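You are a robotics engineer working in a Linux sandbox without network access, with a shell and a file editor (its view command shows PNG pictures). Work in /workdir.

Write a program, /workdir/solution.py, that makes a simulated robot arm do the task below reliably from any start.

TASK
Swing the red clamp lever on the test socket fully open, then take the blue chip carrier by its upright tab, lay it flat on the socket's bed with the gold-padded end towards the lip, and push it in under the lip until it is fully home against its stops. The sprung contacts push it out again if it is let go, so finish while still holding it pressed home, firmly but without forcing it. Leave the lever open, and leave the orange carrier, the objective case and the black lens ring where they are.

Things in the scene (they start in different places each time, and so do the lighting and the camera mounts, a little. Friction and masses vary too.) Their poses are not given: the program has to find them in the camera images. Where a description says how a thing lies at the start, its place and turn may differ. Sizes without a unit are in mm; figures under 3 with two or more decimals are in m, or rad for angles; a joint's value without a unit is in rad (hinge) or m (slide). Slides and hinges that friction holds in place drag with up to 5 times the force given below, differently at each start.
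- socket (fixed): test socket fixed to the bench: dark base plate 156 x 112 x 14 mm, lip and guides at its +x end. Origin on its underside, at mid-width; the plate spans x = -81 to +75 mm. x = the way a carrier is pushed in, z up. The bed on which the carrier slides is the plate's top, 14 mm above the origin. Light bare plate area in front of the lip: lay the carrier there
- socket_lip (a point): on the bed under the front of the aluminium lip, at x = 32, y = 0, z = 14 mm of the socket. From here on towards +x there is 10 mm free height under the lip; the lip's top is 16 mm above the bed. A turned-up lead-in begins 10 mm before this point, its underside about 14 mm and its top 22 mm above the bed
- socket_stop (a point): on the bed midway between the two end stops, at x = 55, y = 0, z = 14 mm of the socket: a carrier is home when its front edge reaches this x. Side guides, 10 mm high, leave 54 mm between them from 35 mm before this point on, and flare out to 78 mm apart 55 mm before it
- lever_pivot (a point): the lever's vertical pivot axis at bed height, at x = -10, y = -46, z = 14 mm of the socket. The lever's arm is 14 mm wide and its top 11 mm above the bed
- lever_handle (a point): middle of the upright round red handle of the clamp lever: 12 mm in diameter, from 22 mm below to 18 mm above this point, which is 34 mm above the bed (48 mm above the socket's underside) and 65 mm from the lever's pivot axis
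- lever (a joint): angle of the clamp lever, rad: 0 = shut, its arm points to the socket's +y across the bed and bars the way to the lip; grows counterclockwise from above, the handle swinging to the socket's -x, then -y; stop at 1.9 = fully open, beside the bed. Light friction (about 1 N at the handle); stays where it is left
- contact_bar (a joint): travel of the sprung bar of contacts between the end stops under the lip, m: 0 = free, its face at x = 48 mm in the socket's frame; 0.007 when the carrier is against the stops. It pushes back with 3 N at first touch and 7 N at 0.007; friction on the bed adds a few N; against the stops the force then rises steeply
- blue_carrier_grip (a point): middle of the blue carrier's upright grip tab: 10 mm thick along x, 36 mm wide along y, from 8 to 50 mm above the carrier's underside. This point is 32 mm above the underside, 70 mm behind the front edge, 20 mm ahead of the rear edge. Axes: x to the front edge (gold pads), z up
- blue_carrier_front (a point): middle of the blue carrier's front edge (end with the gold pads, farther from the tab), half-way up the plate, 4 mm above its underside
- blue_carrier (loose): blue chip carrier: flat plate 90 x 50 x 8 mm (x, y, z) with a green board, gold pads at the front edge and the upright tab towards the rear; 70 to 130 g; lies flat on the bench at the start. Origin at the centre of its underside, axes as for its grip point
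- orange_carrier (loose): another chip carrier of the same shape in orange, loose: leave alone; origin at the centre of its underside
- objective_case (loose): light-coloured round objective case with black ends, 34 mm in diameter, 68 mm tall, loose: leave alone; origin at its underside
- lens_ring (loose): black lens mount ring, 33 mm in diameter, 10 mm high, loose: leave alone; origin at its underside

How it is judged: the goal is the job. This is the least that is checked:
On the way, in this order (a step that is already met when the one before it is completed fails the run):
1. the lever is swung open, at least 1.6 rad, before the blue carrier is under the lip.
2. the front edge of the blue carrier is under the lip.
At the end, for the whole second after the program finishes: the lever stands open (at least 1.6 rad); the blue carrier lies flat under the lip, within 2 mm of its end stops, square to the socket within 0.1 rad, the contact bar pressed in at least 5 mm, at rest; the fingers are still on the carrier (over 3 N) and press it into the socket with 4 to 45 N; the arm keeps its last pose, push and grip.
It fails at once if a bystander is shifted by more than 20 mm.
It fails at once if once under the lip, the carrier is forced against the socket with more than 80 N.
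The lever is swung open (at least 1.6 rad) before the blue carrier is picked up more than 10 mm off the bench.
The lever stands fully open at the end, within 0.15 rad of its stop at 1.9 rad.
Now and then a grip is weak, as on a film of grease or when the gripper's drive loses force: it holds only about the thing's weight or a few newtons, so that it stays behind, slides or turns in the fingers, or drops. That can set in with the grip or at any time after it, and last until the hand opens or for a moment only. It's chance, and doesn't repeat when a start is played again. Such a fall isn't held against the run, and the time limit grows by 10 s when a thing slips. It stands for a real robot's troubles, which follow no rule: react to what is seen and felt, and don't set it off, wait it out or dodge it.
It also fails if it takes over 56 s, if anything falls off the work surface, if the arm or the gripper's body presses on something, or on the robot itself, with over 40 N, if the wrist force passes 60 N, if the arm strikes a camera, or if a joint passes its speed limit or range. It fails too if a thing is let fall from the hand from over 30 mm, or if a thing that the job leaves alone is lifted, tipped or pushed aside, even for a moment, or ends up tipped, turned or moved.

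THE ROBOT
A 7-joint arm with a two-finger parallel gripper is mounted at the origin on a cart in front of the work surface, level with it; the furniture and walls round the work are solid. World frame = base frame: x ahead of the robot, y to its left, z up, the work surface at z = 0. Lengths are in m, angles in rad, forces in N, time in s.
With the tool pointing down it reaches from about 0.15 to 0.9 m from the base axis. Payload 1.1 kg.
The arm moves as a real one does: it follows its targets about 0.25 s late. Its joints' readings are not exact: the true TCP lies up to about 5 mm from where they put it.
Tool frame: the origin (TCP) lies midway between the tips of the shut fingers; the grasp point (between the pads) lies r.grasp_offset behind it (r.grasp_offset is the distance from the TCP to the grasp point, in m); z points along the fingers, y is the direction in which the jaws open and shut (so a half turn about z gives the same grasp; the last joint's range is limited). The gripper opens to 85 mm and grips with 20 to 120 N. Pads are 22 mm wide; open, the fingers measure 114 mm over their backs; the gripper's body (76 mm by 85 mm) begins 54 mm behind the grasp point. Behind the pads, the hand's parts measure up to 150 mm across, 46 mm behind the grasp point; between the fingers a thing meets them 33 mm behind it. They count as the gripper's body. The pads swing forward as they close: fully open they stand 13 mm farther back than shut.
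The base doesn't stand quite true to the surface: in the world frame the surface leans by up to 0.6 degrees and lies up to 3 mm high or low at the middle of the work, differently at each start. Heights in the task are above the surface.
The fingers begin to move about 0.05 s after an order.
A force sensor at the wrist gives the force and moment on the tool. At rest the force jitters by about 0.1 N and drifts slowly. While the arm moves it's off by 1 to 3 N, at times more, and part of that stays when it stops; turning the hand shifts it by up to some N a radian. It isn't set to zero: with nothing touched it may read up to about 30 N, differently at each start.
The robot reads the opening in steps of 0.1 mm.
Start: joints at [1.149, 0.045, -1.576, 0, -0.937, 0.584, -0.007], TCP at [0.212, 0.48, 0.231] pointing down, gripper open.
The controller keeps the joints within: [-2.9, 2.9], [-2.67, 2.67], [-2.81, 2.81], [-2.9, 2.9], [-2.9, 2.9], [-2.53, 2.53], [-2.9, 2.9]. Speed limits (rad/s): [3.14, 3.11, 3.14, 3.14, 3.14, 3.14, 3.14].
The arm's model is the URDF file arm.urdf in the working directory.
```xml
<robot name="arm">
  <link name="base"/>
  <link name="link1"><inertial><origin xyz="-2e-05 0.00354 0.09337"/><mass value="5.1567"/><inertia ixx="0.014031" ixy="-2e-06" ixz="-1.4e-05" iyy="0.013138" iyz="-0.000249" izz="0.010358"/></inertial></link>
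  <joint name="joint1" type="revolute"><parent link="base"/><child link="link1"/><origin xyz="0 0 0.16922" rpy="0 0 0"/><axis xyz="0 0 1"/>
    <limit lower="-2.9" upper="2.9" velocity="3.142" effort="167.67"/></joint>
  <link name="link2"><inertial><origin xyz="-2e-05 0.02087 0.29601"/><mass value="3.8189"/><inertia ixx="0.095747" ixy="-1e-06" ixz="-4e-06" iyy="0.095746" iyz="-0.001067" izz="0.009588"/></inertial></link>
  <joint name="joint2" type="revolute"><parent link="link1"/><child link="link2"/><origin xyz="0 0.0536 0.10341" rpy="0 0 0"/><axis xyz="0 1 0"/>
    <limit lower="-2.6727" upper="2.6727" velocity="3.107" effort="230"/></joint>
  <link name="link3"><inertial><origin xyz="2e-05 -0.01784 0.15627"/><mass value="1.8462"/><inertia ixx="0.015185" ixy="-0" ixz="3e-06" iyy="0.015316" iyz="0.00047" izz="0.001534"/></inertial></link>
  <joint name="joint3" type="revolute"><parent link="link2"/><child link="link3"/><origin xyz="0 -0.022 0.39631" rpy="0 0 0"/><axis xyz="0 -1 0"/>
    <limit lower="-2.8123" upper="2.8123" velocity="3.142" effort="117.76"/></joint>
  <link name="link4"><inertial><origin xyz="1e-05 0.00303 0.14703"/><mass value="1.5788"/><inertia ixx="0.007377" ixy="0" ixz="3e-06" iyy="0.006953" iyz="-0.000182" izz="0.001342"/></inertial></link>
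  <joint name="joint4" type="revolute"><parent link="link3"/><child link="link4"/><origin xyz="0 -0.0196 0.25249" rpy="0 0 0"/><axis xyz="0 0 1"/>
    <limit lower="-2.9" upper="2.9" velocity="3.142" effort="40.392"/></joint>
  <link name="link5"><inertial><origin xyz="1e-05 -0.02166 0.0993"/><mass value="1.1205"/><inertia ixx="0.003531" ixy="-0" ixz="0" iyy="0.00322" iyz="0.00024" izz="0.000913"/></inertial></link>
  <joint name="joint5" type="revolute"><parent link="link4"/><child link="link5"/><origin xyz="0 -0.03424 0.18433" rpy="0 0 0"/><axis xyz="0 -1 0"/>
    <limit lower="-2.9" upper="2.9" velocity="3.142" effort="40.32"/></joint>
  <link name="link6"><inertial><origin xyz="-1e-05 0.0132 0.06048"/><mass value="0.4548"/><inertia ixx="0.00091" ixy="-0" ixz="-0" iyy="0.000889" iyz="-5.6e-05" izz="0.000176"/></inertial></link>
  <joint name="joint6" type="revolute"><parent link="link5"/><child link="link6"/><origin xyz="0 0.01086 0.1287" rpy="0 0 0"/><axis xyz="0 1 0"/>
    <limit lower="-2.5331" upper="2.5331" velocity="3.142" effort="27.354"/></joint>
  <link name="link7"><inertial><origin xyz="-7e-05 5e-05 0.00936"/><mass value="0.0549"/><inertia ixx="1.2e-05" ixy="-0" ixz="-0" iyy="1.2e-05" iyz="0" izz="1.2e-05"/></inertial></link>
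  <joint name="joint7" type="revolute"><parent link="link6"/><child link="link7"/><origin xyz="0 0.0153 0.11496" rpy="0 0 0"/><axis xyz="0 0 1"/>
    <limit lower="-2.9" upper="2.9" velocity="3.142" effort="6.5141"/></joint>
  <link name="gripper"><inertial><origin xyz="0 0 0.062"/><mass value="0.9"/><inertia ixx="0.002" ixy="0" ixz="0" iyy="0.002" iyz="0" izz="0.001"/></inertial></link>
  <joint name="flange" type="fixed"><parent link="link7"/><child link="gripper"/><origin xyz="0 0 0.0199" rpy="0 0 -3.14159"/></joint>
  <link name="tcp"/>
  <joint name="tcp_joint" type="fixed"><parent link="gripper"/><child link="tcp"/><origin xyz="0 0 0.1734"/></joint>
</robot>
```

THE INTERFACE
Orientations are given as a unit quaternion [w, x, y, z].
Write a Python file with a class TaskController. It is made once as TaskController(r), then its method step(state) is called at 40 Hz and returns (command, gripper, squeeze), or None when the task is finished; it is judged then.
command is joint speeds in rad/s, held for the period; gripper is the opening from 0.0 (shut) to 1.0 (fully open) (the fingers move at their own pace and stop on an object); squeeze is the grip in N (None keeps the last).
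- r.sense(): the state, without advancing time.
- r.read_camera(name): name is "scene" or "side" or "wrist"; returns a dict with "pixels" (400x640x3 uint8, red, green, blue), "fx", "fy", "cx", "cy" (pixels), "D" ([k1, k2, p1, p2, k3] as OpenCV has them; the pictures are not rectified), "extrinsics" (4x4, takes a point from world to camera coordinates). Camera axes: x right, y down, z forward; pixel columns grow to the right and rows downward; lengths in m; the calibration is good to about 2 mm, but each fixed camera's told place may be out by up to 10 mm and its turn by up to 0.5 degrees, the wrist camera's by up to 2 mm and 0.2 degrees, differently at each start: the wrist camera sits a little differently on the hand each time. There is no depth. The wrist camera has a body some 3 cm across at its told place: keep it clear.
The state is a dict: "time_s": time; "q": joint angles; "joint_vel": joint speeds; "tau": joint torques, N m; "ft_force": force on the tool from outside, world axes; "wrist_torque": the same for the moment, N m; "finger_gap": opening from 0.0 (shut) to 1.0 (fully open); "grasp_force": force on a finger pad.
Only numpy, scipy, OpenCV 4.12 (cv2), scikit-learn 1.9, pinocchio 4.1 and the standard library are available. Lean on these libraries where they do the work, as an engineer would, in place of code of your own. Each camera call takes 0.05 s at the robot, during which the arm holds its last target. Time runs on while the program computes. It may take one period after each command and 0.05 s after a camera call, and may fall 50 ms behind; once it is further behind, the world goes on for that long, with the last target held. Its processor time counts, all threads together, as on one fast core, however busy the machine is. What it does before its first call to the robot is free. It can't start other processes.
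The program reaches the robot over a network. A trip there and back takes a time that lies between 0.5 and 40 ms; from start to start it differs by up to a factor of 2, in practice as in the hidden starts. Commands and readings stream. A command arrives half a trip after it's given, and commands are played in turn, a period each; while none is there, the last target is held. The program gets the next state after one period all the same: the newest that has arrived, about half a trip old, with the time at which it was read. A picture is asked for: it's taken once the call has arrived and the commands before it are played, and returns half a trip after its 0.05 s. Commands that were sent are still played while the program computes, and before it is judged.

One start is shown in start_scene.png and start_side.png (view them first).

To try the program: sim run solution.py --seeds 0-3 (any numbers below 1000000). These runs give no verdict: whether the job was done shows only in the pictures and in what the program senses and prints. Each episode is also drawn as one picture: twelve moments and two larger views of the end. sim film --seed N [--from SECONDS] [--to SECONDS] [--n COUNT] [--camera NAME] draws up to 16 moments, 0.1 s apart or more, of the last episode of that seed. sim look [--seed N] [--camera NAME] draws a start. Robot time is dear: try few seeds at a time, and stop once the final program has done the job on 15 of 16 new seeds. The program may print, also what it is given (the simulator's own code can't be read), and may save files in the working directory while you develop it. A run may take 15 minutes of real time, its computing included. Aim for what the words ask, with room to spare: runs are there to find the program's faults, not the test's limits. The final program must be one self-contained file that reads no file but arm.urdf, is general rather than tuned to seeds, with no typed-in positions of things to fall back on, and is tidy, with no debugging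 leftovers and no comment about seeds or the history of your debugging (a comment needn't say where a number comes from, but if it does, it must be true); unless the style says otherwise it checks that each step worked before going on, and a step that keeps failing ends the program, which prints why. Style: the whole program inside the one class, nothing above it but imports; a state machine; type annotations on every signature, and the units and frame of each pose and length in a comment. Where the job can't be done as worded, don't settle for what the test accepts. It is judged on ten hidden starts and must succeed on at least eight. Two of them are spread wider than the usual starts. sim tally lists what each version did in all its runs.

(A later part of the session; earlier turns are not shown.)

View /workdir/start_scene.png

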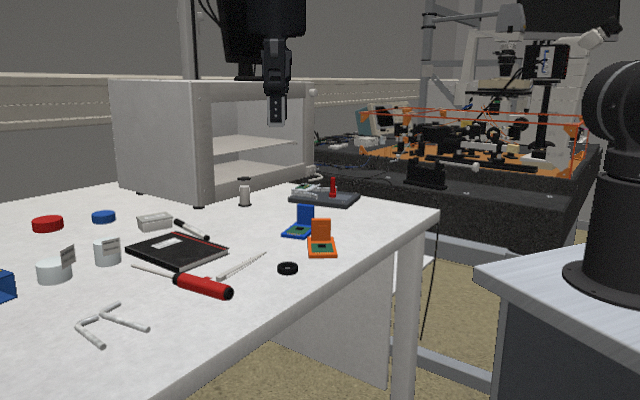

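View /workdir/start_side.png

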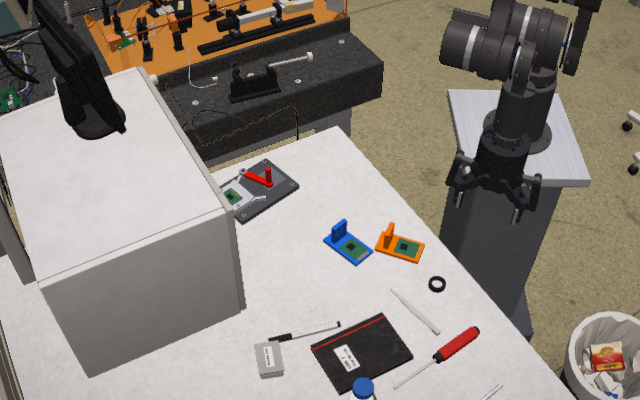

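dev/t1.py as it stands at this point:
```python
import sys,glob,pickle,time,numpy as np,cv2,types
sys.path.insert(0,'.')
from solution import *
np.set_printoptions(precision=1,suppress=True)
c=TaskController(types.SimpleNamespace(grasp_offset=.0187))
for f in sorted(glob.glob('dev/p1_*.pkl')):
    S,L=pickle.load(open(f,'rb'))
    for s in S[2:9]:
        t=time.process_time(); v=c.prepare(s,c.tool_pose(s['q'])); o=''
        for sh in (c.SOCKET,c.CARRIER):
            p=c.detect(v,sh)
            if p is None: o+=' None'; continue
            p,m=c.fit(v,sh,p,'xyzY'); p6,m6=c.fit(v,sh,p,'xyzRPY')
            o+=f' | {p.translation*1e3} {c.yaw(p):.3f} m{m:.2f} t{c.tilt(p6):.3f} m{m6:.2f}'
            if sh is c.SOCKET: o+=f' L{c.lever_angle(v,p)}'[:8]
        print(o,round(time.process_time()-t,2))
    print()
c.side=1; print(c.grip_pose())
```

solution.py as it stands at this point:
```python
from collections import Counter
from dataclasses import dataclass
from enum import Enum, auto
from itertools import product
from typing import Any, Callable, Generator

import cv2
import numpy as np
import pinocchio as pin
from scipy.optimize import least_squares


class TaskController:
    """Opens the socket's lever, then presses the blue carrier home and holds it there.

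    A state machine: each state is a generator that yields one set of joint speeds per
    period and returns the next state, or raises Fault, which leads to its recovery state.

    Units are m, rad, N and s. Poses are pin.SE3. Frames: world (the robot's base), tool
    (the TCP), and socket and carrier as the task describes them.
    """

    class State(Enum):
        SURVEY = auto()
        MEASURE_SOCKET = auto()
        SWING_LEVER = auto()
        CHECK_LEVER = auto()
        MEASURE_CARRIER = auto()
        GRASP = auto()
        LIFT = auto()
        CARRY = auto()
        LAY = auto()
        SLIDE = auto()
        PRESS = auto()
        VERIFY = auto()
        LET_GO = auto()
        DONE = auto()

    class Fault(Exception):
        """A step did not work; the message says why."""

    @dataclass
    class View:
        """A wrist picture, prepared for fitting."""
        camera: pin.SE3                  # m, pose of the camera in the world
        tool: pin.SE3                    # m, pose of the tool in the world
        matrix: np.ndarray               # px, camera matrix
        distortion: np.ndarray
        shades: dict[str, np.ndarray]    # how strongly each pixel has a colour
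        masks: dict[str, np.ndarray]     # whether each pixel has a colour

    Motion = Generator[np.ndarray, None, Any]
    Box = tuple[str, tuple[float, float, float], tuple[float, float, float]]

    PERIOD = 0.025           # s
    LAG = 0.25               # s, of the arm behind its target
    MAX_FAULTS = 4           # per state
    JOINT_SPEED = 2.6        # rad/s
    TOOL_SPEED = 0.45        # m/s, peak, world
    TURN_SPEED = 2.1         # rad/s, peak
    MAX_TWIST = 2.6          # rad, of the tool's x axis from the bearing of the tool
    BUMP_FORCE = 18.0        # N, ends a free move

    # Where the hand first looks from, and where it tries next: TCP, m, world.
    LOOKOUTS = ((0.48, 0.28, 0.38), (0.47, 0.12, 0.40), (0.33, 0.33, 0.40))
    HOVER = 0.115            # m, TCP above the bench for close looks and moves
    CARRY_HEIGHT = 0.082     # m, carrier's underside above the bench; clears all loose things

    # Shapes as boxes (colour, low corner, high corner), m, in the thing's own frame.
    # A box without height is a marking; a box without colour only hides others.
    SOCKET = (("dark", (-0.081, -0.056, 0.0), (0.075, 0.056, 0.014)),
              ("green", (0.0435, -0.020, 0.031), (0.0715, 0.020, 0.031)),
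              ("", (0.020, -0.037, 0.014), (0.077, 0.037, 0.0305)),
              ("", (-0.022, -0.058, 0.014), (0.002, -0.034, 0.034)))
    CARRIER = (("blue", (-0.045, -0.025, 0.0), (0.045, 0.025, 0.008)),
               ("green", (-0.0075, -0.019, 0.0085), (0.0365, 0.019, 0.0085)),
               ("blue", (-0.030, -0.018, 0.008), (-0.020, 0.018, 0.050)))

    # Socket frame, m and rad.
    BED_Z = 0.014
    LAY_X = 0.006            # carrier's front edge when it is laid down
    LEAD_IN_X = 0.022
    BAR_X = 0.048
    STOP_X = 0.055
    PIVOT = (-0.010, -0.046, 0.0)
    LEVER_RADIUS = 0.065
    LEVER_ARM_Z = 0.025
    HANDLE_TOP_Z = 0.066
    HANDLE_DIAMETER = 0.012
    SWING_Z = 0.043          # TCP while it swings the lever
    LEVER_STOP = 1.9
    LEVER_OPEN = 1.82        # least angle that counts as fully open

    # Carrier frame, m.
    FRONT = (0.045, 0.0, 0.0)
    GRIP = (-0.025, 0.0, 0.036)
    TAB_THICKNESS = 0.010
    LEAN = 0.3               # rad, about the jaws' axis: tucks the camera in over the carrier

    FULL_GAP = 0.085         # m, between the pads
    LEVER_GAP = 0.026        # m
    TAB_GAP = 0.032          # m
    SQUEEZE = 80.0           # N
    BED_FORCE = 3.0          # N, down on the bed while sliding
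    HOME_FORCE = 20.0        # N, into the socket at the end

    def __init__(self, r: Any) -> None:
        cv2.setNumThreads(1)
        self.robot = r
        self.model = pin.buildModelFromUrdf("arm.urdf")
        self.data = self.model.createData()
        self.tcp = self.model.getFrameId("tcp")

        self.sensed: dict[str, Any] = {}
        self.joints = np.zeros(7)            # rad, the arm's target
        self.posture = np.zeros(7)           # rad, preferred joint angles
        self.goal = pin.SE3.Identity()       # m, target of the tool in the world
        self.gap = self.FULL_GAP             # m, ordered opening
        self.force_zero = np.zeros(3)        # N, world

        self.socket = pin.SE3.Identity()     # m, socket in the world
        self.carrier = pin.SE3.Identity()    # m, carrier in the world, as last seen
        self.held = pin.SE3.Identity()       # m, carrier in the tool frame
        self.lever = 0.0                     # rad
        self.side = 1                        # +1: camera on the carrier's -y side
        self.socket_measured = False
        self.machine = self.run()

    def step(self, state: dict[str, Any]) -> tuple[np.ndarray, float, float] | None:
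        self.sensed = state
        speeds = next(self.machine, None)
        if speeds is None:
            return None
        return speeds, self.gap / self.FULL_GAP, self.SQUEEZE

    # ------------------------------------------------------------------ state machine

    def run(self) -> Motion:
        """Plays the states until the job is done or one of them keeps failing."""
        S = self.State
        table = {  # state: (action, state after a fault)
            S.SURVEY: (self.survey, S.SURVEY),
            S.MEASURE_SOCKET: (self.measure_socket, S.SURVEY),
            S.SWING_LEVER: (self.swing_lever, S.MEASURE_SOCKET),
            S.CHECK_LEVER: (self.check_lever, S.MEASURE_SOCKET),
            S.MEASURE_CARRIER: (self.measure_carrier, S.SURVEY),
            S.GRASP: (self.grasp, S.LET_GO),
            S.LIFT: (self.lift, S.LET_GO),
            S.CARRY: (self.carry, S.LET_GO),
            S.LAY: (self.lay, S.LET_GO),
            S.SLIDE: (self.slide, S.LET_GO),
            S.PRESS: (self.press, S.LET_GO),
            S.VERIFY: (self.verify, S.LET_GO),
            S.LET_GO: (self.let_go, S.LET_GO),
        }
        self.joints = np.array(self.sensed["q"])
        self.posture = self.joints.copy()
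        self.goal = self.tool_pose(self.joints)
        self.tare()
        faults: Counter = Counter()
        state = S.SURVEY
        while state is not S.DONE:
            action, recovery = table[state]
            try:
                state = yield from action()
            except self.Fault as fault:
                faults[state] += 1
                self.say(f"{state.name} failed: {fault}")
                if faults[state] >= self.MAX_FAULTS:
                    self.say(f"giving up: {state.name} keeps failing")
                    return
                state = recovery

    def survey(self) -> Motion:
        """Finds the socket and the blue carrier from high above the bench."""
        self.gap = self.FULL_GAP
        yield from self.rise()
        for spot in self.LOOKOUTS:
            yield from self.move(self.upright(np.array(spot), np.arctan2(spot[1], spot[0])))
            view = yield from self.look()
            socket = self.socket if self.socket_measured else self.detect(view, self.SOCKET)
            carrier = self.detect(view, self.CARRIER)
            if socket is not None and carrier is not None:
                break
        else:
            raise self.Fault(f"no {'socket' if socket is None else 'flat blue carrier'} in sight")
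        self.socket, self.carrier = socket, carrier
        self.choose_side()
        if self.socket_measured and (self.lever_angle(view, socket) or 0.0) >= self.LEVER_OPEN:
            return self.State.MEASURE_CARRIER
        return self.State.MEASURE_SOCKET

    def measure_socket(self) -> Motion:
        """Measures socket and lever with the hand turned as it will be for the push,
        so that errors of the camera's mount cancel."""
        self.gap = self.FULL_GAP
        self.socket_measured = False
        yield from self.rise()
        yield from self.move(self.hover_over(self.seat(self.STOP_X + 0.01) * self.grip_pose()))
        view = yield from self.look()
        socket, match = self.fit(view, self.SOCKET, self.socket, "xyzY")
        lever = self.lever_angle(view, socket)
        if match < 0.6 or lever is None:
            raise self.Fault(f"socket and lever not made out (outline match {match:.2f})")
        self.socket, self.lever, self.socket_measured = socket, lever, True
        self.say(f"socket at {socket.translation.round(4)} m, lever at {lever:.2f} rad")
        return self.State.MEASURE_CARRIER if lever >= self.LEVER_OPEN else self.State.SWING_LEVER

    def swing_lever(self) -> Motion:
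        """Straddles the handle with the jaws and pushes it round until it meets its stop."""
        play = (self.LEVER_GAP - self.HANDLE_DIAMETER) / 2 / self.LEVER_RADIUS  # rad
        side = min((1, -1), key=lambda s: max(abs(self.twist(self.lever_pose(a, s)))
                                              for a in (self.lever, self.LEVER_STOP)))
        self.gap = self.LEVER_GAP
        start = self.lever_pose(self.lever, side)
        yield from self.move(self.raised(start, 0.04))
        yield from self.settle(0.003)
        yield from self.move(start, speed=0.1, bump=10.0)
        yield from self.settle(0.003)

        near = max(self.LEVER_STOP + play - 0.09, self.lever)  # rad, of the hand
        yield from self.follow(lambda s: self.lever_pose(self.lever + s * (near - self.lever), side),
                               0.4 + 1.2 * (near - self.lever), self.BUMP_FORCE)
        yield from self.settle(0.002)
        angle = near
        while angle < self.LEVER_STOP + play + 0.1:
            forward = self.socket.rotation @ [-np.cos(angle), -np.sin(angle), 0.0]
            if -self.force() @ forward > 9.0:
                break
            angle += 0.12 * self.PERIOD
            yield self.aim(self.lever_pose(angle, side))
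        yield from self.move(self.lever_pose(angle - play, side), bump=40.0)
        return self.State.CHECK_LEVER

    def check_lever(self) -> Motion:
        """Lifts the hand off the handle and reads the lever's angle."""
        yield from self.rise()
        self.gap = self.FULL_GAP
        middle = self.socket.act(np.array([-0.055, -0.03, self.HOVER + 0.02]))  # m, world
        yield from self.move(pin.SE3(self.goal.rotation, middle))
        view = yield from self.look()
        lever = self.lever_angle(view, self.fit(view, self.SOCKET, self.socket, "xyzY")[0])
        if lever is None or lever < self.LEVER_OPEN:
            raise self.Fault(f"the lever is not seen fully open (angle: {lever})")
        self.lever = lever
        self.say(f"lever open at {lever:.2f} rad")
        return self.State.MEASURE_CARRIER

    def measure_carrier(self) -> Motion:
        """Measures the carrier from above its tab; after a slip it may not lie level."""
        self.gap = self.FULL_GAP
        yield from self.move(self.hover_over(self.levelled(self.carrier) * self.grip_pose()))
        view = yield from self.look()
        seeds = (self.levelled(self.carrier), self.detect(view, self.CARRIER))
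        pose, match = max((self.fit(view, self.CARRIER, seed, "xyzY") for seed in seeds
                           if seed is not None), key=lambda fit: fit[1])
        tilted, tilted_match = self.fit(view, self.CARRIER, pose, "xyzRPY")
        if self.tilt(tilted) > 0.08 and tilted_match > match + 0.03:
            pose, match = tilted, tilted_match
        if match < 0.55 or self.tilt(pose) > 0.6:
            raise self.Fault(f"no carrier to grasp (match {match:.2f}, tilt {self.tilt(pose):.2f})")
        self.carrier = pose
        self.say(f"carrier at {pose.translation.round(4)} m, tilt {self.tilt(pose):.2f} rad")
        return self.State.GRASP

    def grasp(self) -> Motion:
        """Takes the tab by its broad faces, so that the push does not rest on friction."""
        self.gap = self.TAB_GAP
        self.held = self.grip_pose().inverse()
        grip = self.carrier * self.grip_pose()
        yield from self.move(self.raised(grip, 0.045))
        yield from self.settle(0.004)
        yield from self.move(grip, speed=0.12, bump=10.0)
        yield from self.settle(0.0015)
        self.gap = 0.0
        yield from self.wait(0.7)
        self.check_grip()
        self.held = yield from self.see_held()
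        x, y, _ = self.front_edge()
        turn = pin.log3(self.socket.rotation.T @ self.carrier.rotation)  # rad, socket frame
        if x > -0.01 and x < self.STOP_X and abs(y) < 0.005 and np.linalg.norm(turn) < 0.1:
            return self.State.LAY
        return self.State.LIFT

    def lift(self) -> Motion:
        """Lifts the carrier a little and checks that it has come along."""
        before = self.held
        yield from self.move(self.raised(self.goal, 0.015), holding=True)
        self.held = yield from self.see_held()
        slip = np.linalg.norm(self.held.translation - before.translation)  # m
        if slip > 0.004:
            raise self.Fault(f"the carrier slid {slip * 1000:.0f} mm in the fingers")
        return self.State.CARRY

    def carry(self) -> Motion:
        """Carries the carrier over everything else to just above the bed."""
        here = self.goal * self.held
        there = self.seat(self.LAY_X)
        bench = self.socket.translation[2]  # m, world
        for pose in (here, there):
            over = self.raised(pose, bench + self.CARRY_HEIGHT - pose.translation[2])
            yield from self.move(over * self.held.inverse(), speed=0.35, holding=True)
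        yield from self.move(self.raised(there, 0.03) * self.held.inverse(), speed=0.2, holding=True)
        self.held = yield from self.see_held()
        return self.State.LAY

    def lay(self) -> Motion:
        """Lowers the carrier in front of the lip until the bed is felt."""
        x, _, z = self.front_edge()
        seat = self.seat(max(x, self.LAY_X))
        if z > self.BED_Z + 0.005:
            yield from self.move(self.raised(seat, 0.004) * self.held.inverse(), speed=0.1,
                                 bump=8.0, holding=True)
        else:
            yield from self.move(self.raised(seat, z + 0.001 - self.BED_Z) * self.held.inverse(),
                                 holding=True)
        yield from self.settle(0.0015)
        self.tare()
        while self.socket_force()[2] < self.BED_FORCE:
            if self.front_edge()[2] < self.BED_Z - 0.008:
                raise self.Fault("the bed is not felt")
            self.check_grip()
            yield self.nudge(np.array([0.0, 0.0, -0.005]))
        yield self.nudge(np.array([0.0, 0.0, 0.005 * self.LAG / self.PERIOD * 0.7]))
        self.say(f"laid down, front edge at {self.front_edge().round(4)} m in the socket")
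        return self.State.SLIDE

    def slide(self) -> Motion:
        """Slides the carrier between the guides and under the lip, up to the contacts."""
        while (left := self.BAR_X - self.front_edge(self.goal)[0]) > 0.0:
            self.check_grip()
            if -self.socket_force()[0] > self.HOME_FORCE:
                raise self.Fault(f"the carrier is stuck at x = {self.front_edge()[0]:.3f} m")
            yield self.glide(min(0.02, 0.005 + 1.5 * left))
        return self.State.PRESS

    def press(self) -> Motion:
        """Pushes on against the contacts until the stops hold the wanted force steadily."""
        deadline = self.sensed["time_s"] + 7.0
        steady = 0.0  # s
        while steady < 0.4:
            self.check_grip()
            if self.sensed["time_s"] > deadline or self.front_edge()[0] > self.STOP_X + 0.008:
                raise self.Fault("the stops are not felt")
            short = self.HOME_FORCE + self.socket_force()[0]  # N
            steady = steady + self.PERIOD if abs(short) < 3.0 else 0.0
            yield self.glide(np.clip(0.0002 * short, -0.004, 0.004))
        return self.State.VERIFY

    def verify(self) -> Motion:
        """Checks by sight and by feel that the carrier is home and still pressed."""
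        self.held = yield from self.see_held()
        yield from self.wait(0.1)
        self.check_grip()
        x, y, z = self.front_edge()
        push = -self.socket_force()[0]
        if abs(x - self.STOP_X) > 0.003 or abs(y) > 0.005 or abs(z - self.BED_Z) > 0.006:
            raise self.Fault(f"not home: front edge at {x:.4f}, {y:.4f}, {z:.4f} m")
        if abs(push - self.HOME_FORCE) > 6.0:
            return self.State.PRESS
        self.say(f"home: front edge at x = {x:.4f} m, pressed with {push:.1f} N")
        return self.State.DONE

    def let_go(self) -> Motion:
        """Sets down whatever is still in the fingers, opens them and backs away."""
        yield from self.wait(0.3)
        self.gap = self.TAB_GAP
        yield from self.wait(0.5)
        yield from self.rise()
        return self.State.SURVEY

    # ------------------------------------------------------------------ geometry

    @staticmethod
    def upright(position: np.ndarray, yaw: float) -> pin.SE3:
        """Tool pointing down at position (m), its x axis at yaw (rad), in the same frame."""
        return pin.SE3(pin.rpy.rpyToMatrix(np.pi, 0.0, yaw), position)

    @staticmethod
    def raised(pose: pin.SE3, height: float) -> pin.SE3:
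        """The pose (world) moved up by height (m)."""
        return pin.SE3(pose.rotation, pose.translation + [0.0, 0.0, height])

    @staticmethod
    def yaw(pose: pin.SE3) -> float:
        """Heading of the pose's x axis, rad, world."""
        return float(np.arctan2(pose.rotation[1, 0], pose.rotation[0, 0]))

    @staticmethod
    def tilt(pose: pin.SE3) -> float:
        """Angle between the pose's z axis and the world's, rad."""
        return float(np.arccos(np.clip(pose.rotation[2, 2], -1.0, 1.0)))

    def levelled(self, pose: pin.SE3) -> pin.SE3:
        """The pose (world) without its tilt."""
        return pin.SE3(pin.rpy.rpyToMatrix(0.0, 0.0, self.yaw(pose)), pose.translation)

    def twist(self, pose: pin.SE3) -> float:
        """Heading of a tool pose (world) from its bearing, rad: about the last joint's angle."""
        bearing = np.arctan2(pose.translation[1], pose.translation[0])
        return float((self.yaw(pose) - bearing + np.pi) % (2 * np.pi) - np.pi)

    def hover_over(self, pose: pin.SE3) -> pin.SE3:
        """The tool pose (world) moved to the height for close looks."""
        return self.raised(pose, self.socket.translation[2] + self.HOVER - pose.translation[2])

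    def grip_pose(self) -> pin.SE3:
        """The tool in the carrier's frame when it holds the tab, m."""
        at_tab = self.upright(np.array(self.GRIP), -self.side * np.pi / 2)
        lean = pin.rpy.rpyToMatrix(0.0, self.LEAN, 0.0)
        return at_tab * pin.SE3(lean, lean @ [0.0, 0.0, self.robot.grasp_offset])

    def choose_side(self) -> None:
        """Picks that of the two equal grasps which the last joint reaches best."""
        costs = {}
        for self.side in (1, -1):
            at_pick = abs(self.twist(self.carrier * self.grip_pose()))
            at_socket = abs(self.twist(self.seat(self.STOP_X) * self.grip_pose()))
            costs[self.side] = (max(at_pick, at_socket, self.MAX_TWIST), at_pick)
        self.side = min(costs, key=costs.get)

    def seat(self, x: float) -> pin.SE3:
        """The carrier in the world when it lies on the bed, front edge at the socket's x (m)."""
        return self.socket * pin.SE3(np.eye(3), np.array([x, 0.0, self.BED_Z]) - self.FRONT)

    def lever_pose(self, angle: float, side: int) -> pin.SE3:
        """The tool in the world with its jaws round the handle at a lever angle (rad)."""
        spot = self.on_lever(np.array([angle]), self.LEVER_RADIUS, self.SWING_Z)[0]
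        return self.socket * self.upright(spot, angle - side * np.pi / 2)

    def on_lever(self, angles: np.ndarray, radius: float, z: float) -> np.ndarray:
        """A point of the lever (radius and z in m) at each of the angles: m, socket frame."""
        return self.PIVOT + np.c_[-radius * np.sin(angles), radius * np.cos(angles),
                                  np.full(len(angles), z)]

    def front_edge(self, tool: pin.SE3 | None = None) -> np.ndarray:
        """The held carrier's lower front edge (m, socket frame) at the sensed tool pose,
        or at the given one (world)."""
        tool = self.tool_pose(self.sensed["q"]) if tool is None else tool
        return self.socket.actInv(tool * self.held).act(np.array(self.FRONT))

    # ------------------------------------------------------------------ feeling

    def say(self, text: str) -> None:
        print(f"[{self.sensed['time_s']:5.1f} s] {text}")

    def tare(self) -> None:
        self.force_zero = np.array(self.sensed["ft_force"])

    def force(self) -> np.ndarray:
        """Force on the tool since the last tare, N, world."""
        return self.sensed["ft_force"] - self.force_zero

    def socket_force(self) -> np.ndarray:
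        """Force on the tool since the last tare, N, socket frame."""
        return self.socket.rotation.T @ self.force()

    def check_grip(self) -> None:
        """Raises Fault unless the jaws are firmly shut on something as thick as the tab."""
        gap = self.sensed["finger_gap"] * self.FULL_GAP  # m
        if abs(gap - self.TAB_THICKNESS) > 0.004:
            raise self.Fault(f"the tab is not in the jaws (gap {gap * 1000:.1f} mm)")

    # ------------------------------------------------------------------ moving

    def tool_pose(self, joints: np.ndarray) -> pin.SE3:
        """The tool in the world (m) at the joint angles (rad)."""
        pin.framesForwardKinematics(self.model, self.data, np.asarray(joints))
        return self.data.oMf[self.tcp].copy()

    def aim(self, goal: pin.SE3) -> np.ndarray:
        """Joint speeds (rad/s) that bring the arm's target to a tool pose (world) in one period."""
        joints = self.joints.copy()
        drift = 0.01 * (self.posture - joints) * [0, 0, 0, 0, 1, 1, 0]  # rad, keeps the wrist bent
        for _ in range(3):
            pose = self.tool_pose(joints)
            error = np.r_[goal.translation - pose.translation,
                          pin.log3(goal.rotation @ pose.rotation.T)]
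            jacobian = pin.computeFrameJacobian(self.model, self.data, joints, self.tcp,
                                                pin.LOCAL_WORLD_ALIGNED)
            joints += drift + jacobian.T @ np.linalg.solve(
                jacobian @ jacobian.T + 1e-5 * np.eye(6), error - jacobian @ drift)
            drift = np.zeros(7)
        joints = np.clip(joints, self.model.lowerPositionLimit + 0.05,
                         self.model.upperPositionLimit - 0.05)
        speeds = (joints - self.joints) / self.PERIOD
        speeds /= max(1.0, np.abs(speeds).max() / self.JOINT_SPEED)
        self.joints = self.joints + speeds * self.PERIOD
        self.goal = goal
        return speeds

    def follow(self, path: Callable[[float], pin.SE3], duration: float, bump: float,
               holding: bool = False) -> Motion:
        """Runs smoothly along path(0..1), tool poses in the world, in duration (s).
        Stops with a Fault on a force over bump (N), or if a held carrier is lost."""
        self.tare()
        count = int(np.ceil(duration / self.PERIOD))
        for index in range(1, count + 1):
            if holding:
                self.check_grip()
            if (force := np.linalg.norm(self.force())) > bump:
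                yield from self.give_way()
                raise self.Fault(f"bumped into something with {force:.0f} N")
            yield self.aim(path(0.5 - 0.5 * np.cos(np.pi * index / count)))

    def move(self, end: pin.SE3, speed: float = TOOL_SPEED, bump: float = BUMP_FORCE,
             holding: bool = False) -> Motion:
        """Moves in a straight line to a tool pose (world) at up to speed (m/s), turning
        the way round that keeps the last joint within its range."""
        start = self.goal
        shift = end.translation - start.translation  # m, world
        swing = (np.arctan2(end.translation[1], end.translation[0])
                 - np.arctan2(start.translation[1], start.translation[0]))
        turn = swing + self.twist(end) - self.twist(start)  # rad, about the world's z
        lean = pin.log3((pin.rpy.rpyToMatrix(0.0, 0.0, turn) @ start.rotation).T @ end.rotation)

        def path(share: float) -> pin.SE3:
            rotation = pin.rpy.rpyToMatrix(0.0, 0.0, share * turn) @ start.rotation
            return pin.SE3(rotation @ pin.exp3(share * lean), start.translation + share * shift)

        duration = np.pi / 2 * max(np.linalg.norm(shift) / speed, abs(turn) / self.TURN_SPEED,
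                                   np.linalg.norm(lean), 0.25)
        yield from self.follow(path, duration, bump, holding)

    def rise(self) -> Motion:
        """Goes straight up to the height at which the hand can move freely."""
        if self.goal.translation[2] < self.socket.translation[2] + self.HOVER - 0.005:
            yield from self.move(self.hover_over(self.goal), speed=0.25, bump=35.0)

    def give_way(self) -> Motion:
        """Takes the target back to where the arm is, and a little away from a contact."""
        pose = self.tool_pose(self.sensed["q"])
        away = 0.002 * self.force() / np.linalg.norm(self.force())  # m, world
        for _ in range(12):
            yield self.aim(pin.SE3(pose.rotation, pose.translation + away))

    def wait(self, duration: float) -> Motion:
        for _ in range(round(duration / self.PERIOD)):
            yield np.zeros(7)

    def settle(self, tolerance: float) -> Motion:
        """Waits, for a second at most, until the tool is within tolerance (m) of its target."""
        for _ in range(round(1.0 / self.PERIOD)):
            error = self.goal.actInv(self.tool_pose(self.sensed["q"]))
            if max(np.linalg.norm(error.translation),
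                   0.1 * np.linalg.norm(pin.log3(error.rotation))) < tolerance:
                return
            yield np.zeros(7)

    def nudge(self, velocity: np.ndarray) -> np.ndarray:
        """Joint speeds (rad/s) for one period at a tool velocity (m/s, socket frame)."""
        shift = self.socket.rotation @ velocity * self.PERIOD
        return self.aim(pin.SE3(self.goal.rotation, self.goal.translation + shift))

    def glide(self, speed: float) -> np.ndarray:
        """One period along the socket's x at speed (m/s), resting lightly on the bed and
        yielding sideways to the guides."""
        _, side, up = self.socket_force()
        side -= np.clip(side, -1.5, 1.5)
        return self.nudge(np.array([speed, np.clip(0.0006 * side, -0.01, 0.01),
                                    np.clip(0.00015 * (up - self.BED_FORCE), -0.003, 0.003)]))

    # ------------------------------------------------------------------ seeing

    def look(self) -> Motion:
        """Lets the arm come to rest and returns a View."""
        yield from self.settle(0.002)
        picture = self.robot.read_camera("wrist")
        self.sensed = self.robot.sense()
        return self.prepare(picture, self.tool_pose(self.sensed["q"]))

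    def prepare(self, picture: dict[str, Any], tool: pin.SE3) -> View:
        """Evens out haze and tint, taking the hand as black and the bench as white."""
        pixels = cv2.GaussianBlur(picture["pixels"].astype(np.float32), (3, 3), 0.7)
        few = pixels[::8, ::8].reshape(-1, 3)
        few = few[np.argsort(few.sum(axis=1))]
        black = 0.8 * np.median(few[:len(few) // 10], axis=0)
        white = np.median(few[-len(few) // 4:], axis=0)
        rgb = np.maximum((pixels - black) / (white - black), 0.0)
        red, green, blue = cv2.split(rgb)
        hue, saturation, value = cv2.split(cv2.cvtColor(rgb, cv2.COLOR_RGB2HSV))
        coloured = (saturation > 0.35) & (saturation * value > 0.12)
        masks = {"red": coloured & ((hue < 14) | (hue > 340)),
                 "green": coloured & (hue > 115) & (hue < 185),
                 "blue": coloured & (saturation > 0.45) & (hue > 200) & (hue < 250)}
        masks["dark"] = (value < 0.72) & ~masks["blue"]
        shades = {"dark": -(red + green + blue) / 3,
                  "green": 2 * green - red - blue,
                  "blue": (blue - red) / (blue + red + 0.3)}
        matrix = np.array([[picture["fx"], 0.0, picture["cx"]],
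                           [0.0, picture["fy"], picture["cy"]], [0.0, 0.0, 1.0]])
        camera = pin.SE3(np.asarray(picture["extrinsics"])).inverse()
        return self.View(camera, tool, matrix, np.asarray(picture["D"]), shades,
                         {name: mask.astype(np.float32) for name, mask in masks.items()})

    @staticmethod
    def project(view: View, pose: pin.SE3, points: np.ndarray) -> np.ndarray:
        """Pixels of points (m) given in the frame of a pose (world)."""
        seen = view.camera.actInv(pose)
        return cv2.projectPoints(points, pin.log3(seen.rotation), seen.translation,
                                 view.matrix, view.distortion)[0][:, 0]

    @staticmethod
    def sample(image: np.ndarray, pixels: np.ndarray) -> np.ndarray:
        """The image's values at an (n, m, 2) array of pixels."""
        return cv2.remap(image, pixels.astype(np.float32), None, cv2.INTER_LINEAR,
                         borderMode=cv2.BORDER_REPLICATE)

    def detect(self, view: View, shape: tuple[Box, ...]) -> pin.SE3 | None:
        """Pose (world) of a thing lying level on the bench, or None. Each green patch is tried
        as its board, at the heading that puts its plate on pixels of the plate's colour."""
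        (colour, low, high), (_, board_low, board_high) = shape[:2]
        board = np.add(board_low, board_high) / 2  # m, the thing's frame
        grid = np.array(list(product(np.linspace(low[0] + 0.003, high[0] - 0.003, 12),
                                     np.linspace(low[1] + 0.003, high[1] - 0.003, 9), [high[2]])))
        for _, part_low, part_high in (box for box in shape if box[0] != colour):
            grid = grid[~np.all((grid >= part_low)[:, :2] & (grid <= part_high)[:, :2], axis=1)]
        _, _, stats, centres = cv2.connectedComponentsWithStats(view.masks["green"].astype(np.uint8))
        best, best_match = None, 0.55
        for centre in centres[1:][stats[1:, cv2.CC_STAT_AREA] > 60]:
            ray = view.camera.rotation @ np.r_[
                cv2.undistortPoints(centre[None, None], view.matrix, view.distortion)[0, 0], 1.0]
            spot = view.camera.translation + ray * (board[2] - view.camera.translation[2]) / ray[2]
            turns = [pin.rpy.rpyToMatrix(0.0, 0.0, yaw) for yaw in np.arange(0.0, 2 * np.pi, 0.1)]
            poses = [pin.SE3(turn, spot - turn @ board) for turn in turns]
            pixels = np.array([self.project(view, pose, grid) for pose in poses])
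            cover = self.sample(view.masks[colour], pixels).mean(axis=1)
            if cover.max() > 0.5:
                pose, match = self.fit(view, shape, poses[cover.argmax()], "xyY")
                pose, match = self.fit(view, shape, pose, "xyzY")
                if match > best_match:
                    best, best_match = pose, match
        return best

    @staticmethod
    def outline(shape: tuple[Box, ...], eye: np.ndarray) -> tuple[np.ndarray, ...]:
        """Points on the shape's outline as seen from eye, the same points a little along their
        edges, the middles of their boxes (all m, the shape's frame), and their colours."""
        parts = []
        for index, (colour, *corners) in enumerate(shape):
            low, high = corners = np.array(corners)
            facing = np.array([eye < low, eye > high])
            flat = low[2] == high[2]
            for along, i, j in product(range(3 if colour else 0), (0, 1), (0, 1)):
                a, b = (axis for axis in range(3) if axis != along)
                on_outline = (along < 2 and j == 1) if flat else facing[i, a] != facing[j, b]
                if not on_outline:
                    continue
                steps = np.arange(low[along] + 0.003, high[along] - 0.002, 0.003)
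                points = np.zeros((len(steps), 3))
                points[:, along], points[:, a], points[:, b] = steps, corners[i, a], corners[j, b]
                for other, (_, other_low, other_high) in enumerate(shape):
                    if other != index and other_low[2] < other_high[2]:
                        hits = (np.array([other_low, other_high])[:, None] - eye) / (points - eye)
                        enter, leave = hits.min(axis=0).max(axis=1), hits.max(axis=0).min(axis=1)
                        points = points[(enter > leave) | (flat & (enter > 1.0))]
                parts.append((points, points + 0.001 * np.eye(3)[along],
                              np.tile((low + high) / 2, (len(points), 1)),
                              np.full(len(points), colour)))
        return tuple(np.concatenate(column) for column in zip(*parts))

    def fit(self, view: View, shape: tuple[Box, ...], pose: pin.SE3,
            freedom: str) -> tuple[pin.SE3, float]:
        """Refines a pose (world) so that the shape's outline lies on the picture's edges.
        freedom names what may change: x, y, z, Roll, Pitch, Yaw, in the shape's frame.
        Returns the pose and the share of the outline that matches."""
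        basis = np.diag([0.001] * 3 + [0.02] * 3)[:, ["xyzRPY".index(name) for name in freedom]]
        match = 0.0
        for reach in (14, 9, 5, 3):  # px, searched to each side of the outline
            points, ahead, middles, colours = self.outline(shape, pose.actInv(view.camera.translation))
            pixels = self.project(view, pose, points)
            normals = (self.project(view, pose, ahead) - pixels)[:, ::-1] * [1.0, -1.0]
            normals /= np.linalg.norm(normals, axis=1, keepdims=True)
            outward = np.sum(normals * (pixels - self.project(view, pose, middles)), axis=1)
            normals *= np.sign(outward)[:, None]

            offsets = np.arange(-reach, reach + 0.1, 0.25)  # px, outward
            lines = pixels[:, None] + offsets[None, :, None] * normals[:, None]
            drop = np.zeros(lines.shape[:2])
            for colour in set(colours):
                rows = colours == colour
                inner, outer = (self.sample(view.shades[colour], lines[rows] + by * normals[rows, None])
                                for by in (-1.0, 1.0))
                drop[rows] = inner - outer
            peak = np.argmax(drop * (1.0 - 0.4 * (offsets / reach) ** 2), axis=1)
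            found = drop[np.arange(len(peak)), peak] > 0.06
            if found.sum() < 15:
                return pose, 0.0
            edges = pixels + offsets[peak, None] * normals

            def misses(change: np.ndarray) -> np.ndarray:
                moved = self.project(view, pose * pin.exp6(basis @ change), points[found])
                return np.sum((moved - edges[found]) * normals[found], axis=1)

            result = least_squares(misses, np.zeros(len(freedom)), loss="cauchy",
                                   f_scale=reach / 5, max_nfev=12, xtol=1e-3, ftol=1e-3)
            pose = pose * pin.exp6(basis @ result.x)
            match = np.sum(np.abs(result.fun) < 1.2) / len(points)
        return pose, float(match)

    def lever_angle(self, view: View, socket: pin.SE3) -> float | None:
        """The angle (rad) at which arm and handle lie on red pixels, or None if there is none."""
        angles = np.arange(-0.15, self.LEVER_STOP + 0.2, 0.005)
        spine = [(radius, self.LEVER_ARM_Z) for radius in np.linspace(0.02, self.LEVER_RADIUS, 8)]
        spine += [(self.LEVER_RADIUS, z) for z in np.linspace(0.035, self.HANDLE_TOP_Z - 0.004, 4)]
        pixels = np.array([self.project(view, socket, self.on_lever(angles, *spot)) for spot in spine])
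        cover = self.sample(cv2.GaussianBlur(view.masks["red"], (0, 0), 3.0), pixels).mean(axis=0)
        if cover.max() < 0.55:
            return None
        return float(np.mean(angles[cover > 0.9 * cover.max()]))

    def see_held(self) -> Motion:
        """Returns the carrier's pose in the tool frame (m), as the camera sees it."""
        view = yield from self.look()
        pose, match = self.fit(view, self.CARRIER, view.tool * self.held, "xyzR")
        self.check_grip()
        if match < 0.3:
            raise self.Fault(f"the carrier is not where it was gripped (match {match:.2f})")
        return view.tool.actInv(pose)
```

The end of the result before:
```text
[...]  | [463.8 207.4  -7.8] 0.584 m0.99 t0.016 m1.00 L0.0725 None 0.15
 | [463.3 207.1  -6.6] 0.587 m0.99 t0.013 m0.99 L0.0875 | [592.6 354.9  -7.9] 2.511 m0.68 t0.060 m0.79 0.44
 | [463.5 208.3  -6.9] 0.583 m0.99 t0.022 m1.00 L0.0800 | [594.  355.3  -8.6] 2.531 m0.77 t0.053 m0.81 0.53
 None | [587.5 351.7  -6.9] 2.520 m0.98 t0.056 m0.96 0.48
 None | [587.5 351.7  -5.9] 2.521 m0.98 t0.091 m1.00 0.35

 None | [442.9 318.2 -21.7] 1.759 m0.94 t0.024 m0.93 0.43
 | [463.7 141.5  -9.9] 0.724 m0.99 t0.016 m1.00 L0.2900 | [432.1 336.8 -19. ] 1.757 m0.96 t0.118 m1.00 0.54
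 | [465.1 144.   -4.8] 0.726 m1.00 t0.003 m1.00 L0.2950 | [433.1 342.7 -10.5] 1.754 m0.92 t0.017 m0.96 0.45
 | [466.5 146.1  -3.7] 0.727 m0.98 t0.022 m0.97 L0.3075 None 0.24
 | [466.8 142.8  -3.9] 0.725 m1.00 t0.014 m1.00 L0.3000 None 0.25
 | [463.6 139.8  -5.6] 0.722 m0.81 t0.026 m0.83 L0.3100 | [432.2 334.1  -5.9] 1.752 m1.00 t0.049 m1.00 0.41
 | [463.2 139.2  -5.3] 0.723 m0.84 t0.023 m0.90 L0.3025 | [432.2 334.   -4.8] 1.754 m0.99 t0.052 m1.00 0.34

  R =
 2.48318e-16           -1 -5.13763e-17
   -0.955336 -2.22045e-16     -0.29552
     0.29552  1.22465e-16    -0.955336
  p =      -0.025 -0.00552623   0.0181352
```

```bash
cd /workdir; python3 - <<'E'
s=open('solution.py').read()
s=s.replace('''        shades = {"dark": -(red + green + blue) / 3,
                  "green": 2 * green - red - blue,
                  "blue": (blue - red) / (blue + red + 0.3)}
''','''        light = (picture["pixels"].astype(np.float32) / white) ** 2.2
        red, green, blue = cv2.split(cv2.GaussianBlur(light, (3, 3), 0.7))
        shades = {"dark": -(red + green + blue) / 3,
                  "green": 2 * (2 * green - red - blue),
                  "blue": blue - 2 * red}
''')
open('solution.py','w').write(s)
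E
python3 dev/t1.py
cat > dev/ov.py <<'E'
import numpy as np,cv2
def overlay(c,pic,v,items,k=2):
    im=cv2.resize(np.ascontiguousarray(pic[...,::-1]),None,fx=k,fy=k,interpolation=cv2.INTER_CUBIC)
    for sh,p in items:
        if p is None: continue
        P=c.outline(sh,p.actInv(v.camera.translation))[0]
        for u in c.project(v,p,P): cv2.circle(im,tuple(((u+.5)*k-.5).round().astype(int)),1,(255,0,255),-1)
    return im
E
cat > dev/t2.py <<'E'
import sys,glob,pickle,time,numpy as np,cv2,types
sys.path[:0]=['.','dev']
from solution import *; from ov import *
c=TaskController(types.SimpleNamespace(grasp_offset=.0187)); o=[]
for f in sorted(glob.glob('dev/p1_*.pkl')):
    S,L=pickle.load(open(f,'rb')); s=S[3]; v=c.prepare(s,c.tool_pose(s['q']))
    m=np.dstack([v.masks[k] for k in ('blue','green','red')])*255+v.masks['dark'][...,None]*60
    o.append(np.hstack([overlay(c,s['pixels'],v,[(sh,c.detect(v,sh)) for sh in (c.SOCKET,c.CARRIER)],3)[:750,600:1400],cv2.resize(np.clip(m,0,255).astype(np.uint8),None,fx=3,fy=3)[:750,600:1400]]))
cv2.imwrite('dev/m.png',np.vstack(o))
E
python3 dev/t2.py
```

View /workdir/dev/m.png

```text
 | [466.4 196.7 -12. ] 0.568 m0.66 t0.040 m0.65 L0.0700 | [588.7 346.7  -3. ] 2.532 m0.72 t0.055 m0.71 0.33
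 | [463.4 206.9  -9.5] 0.581 m1.00 t0.042 m1.00 L0.0600 | [591.7 351.3  -7.6] 2.520 m0.95 t0.050 m0.96 0.36
 | [464.  207.4  -6.1] 0.584 m0.99 t0.026 m1.00 L0.0725 None 0.16
 | [463.3 206.9  -5.5] 0.587 m0.98 t0.018 m0.98 L0.0875 | [590.8 351.8  -4. ] 2.517 m0.96 t0.009 m0.96 0.43
 | [463.4 208.4  -5.7] 0.583 m0.98 t0.024 m1.00 L0.0750 | [591.1 352.6  -4.2] 2.515 m0.92 t0.006 m0.91 0.39
 None | [587.9 351.6  -2.9] 2.519 m1.00 t0.047 m1.00 0.28
 None | [587.9 351.6  -2.7] 2.520 m1.00 t0.035 m1.00 0.21

 None | [435.4 325.9  -7.8] 1.754 m1.00 t0.020 m1.00 0.22
 | [463.8 142.4  -6.1] 0.725 m1.00 t0.030 m1.00 L0.2800 | [433.5 335.   -5.4] 1.753 m1.00 t0.094 m1.00 0.28
 | [465.  143.9  -3.5] 0.727 m1.00 t0.014 m1.00 L0.2900 | [434.5 337.   -3.7] 1.753 m0.99 t0.005 m1.00 0.25
 | [466.4 145.8  -2.7] 0.727 m0.97 t0.011 m0.97 L0.3075 None 0.14
 | [466.7 142.9  -2.9] 0.724 m1.00 t0.013 m1.00 L0.3000 None 0.14
 | [463.5 141.   -4.2] 0.723 m0.75 t0.026 m0.82 L0.3025 | [432.6 333.9  -1.9] 1.755 m1.00 t0.047 m1.00 0.26
 | [463.3 140.7  -3.8] 0.724 m0.81 t0.018 m0.79 L0.3000 | [432.5 333.8  -1.7] 1.755 m1.00 t0.027 m1.00 0.31

  R =
 2.48318e-16           -1 -5.13763e-17
   -0.955336 -2.22045e-16     -0.29552
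     0.29552  1.22465e-16    -0.955336
  p =      -0.025 -0.00552623   0.0181352
```

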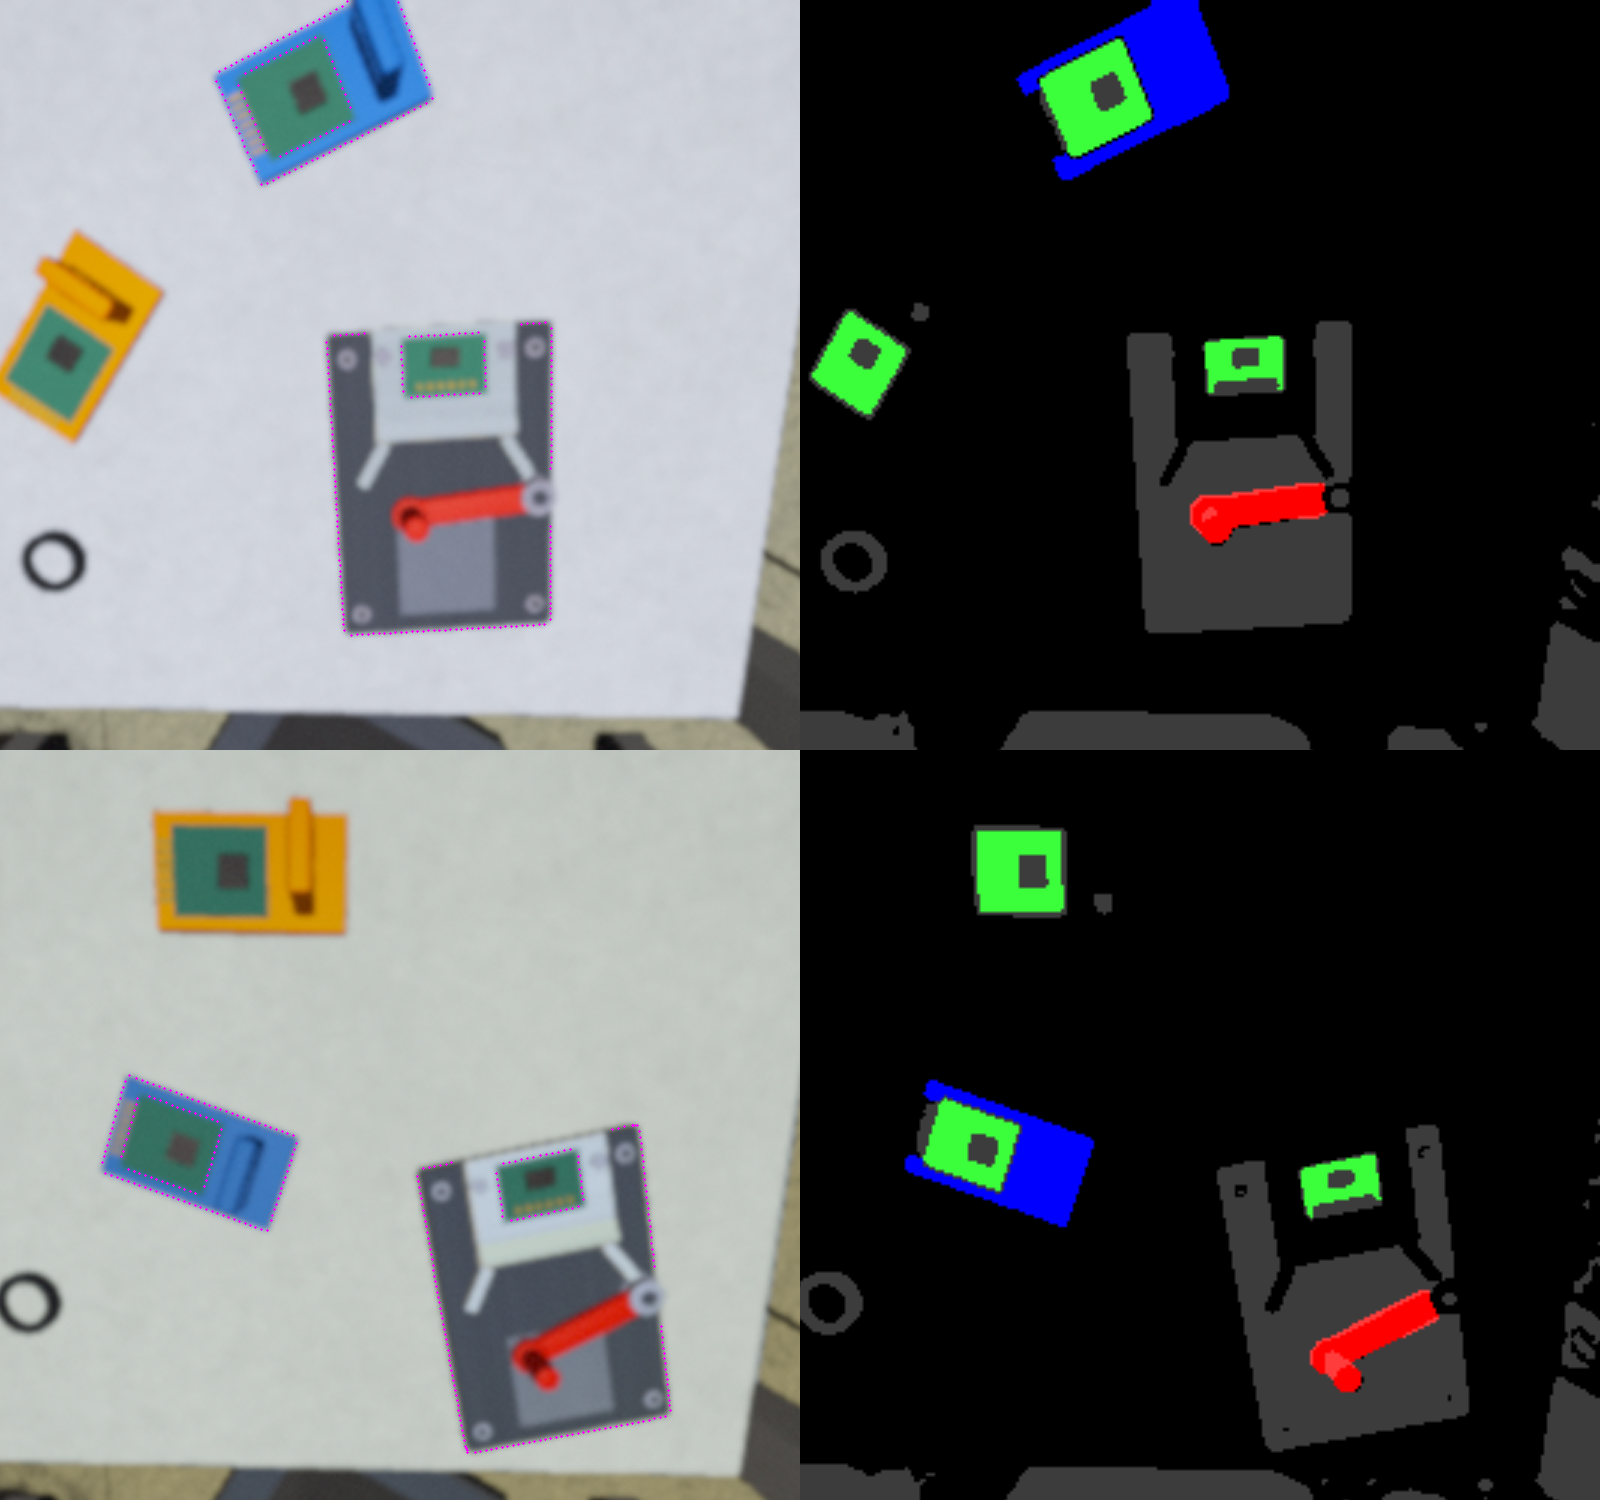

